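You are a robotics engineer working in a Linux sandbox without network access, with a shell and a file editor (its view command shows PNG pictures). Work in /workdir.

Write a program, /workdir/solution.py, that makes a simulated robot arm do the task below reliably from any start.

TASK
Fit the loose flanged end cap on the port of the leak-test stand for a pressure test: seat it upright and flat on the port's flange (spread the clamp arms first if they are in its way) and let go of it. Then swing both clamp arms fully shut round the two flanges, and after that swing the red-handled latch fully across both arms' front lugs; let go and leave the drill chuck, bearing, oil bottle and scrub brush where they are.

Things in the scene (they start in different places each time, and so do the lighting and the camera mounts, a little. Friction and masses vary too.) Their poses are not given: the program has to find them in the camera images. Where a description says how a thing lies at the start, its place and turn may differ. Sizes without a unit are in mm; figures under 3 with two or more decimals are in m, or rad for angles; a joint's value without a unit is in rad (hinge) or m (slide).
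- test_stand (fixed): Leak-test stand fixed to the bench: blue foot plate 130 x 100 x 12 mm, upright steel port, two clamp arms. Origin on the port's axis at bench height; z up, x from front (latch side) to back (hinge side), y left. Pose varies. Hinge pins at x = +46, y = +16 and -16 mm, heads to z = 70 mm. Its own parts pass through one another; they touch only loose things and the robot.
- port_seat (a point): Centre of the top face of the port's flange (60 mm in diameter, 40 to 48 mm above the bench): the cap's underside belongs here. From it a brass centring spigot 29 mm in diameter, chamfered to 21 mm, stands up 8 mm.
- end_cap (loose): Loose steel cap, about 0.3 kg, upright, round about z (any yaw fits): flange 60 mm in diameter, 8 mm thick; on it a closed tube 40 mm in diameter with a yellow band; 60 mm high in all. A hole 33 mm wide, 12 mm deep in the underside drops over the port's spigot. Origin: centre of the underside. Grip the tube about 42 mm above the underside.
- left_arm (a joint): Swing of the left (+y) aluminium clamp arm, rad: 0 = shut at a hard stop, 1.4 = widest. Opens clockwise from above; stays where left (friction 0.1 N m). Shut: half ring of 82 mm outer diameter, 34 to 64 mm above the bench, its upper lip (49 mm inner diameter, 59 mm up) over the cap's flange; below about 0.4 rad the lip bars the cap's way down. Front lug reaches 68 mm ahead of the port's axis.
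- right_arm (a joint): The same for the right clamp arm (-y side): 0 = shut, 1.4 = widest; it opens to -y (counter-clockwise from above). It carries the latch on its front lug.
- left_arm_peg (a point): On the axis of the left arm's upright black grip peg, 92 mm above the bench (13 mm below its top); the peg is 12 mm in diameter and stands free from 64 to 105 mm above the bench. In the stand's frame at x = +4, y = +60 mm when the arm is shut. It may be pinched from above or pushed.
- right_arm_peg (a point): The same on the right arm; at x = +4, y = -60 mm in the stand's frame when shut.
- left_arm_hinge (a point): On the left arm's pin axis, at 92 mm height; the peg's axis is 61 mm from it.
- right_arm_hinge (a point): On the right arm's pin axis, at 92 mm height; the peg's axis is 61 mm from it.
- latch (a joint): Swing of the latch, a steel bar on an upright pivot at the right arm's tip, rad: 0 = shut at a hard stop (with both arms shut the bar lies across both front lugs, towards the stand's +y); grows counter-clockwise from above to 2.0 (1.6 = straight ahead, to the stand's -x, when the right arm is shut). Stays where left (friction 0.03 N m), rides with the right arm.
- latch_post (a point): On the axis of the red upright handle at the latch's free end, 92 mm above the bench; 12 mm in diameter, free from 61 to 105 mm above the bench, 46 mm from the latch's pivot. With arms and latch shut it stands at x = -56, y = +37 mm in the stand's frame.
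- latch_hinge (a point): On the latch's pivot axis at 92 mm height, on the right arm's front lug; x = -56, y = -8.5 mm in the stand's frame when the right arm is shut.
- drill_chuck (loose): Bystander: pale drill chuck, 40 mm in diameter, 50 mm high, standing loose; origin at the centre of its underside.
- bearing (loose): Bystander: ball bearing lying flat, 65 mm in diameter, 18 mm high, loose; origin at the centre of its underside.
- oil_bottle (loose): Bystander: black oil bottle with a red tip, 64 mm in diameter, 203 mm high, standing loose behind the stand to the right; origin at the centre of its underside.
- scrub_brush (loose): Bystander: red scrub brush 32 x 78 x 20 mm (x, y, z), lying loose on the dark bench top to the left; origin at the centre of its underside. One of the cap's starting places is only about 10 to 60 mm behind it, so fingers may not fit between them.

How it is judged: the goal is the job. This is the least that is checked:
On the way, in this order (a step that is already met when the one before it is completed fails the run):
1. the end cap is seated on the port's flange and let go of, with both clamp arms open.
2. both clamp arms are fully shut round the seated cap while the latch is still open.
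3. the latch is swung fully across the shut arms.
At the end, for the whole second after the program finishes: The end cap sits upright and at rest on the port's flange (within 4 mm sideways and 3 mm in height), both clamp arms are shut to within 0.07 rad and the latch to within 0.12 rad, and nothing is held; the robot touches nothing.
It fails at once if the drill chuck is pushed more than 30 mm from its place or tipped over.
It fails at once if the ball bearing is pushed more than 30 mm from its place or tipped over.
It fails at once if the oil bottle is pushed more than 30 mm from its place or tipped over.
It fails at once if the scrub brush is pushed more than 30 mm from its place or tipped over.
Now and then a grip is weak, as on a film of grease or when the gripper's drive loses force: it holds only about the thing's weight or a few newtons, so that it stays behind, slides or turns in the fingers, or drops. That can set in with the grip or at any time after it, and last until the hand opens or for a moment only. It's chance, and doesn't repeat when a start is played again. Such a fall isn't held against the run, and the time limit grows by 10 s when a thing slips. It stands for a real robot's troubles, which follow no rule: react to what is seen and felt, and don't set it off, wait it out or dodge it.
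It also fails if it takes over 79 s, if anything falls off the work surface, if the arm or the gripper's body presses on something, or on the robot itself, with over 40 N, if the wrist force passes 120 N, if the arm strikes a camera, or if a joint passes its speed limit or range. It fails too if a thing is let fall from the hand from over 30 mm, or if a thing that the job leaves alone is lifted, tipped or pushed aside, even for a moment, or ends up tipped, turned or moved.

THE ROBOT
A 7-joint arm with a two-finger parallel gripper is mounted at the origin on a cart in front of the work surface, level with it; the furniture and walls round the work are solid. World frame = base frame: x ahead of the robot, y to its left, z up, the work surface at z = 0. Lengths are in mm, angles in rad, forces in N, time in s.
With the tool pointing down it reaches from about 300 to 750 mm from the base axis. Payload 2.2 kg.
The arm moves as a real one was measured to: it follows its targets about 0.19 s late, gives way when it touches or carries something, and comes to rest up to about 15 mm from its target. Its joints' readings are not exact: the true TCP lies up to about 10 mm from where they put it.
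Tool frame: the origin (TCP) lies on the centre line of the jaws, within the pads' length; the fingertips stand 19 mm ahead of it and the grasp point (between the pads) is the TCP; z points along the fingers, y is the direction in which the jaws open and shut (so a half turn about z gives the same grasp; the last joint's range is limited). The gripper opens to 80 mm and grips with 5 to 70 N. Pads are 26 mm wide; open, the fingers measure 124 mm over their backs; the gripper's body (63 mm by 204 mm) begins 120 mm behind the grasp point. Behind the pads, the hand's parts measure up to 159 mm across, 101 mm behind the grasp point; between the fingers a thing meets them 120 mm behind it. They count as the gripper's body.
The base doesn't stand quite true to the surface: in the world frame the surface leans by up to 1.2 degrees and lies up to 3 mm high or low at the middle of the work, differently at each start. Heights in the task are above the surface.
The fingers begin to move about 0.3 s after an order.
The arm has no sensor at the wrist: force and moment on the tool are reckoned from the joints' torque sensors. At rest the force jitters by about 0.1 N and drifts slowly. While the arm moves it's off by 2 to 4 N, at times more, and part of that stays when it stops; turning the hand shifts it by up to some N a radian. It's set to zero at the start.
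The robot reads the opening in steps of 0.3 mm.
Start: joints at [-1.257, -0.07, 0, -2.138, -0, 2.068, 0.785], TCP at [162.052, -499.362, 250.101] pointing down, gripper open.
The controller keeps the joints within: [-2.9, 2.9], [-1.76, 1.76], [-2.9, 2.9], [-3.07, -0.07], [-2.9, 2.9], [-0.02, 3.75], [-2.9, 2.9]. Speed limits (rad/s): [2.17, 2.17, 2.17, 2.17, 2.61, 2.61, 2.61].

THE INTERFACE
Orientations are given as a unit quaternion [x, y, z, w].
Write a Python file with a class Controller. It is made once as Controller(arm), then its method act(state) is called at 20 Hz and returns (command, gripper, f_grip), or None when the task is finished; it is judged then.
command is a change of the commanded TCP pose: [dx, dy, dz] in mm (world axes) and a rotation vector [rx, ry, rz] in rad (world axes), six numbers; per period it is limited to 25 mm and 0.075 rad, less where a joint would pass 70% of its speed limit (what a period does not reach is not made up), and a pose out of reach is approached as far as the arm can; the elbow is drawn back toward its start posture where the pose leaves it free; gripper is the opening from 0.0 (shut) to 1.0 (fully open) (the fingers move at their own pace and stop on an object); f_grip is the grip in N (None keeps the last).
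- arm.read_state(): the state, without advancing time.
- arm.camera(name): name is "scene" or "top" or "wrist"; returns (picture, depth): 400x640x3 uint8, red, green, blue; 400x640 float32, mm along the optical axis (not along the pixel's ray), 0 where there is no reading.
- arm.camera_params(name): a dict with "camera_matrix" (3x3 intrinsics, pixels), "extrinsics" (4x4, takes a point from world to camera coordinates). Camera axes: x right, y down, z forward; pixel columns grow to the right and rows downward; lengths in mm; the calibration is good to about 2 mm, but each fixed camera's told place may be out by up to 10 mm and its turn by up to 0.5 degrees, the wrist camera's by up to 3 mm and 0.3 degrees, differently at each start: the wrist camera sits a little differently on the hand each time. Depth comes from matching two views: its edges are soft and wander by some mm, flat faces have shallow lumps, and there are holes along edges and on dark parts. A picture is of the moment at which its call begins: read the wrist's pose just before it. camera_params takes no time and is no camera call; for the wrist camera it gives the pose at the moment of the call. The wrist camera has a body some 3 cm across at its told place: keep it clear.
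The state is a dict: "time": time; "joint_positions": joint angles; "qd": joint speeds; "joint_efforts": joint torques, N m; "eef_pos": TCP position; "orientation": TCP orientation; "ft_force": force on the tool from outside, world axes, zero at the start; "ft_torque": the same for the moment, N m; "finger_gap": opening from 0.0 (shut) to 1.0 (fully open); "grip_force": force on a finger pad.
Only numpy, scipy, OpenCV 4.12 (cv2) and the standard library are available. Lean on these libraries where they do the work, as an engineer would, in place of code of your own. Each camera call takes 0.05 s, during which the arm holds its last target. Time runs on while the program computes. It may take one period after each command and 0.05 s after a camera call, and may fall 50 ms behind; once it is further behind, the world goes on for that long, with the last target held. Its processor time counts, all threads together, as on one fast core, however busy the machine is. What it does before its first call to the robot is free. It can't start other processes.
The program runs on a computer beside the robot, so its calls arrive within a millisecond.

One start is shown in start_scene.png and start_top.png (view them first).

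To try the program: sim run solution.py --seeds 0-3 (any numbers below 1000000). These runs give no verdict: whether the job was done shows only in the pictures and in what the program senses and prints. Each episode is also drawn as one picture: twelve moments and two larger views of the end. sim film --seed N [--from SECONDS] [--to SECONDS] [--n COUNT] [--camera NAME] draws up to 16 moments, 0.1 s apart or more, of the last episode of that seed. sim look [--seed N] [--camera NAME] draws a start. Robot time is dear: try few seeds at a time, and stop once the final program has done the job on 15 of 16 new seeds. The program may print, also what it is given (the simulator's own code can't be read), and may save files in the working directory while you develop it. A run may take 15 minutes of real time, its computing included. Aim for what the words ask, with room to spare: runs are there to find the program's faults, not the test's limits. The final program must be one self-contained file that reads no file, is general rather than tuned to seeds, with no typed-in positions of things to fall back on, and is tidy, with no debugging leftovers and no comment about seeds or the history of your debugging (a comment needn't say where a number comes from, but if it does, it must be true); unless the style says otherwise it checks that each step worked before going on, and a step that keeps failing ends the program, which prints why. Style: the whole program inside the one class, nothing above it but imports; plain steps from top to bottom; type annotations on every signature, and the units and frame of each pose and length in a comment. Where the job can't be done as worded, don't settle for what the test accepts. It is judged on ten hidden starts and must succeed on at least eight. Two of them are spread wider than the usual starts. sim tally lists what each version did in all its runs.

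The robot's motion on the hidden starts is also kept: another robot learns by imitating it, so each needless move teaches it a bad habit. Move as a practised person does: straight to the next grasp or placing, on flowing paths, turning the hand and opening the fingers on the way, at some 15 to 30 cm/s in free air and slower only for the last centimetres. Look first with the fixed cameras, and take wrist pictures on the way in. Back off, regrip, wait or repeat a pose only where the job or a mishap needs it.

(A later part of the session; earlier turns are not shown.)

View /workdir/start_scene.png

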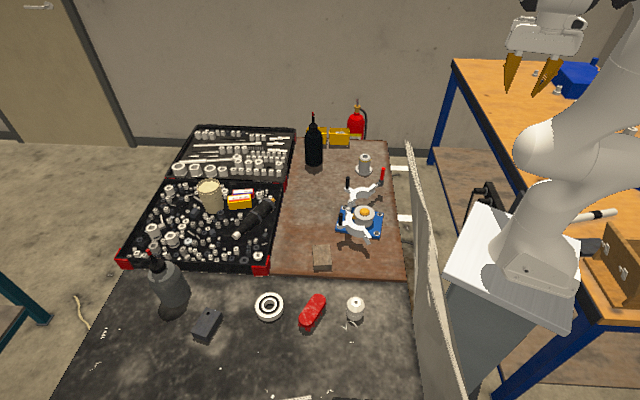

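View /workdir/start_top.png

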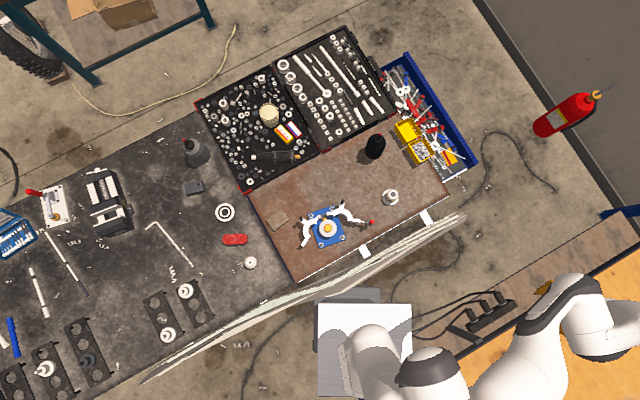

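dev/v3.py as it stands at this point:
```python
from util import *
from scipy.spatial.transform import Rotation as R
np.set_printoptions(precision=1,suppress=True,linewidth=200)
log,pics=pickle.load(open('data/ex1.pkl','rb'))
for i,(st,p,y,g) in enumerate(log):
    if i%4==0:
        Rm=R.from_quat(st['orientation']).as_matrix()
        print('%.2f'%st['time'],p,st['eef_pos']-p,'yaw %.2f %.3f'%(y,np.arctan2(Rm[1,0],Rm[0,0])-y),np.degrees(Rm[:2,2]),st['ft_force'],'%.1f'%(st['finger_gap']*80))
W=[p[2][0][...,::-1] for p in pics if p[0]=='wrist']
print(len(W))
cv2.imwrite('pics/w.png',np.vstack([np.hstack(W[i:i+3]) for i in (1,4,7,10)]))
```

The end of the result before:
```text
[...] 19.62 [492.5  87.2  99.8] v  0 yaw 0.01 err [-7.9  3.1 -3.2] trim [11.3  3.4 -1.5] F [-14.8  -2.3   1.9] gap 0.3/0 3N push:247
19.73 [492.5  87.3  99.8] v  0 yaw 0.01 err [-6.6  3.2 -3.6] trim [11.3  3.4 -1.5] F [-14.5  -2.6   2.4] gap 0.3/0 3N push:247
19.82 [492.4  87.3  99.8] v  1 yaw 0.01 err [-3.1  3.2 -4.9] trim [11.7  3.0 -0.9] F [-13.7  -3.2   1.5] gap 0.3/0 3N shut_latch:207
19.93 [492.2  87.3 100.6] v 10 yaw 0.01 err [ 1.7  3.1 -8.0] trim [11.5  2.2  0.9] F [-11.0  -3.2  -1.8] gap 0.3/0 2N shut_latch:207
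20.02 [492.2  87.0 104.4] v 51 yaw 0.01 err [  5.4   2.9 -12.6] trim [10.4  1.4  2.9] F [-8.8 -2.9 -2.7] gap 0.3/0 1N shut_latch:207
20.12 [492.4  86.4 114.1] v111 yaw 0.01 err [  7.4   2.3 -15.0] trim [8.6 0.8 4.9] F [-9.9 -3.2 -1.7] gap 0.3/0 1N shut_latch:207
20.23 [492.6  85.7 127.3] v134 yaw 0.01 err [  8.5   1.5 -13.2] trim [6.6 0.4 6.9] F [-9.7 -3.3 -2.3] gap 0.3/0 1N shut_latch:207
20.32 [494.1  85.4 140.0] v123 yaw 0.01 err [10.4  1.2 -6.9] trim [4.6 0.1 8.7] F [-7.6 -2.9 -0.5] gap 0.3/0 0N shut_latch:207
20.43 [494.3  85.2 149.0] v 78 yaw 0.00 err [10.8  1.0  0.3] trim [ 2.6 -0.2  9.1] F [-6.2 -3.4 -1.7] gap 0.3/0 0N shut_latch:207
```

View /workdir/pics/film_10_0.png

```bash
cd /workdir; cat > dev/pics.py <<'E'
import sys,pickle,numpy as np,cv2
log,pics,ev=pickle.load(open(sys.argv[1],'rb'));a=float(sys.argv[2]) if len(sys.argv)>2 else 0;b=float(sys.argv[3]) if len(sys.argv)>3 else 99
T=[]
for n,st,(im,dep),p in pics:
    if a<=st['time']<=b:
        I=cv2.resize(im[...,::-1],(480,300),interpolation=cv2.INTER_AREA);cv2.putText(I,'%.2f'%st['time'],(5,20),0,.7,(0,255,0),2);T.append(I)
T=T[:20]
while len(T)%4:T.append(T[0]*0)
cv2.imwrite('pics/w.png',np.vstack([np.hstack(T[i:i+4]) for i in range(0,len(T),4)]))
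E
python3 dev/pics.py data/run_a_548_36.pkl 1
```

View /workdir/pics/w.png

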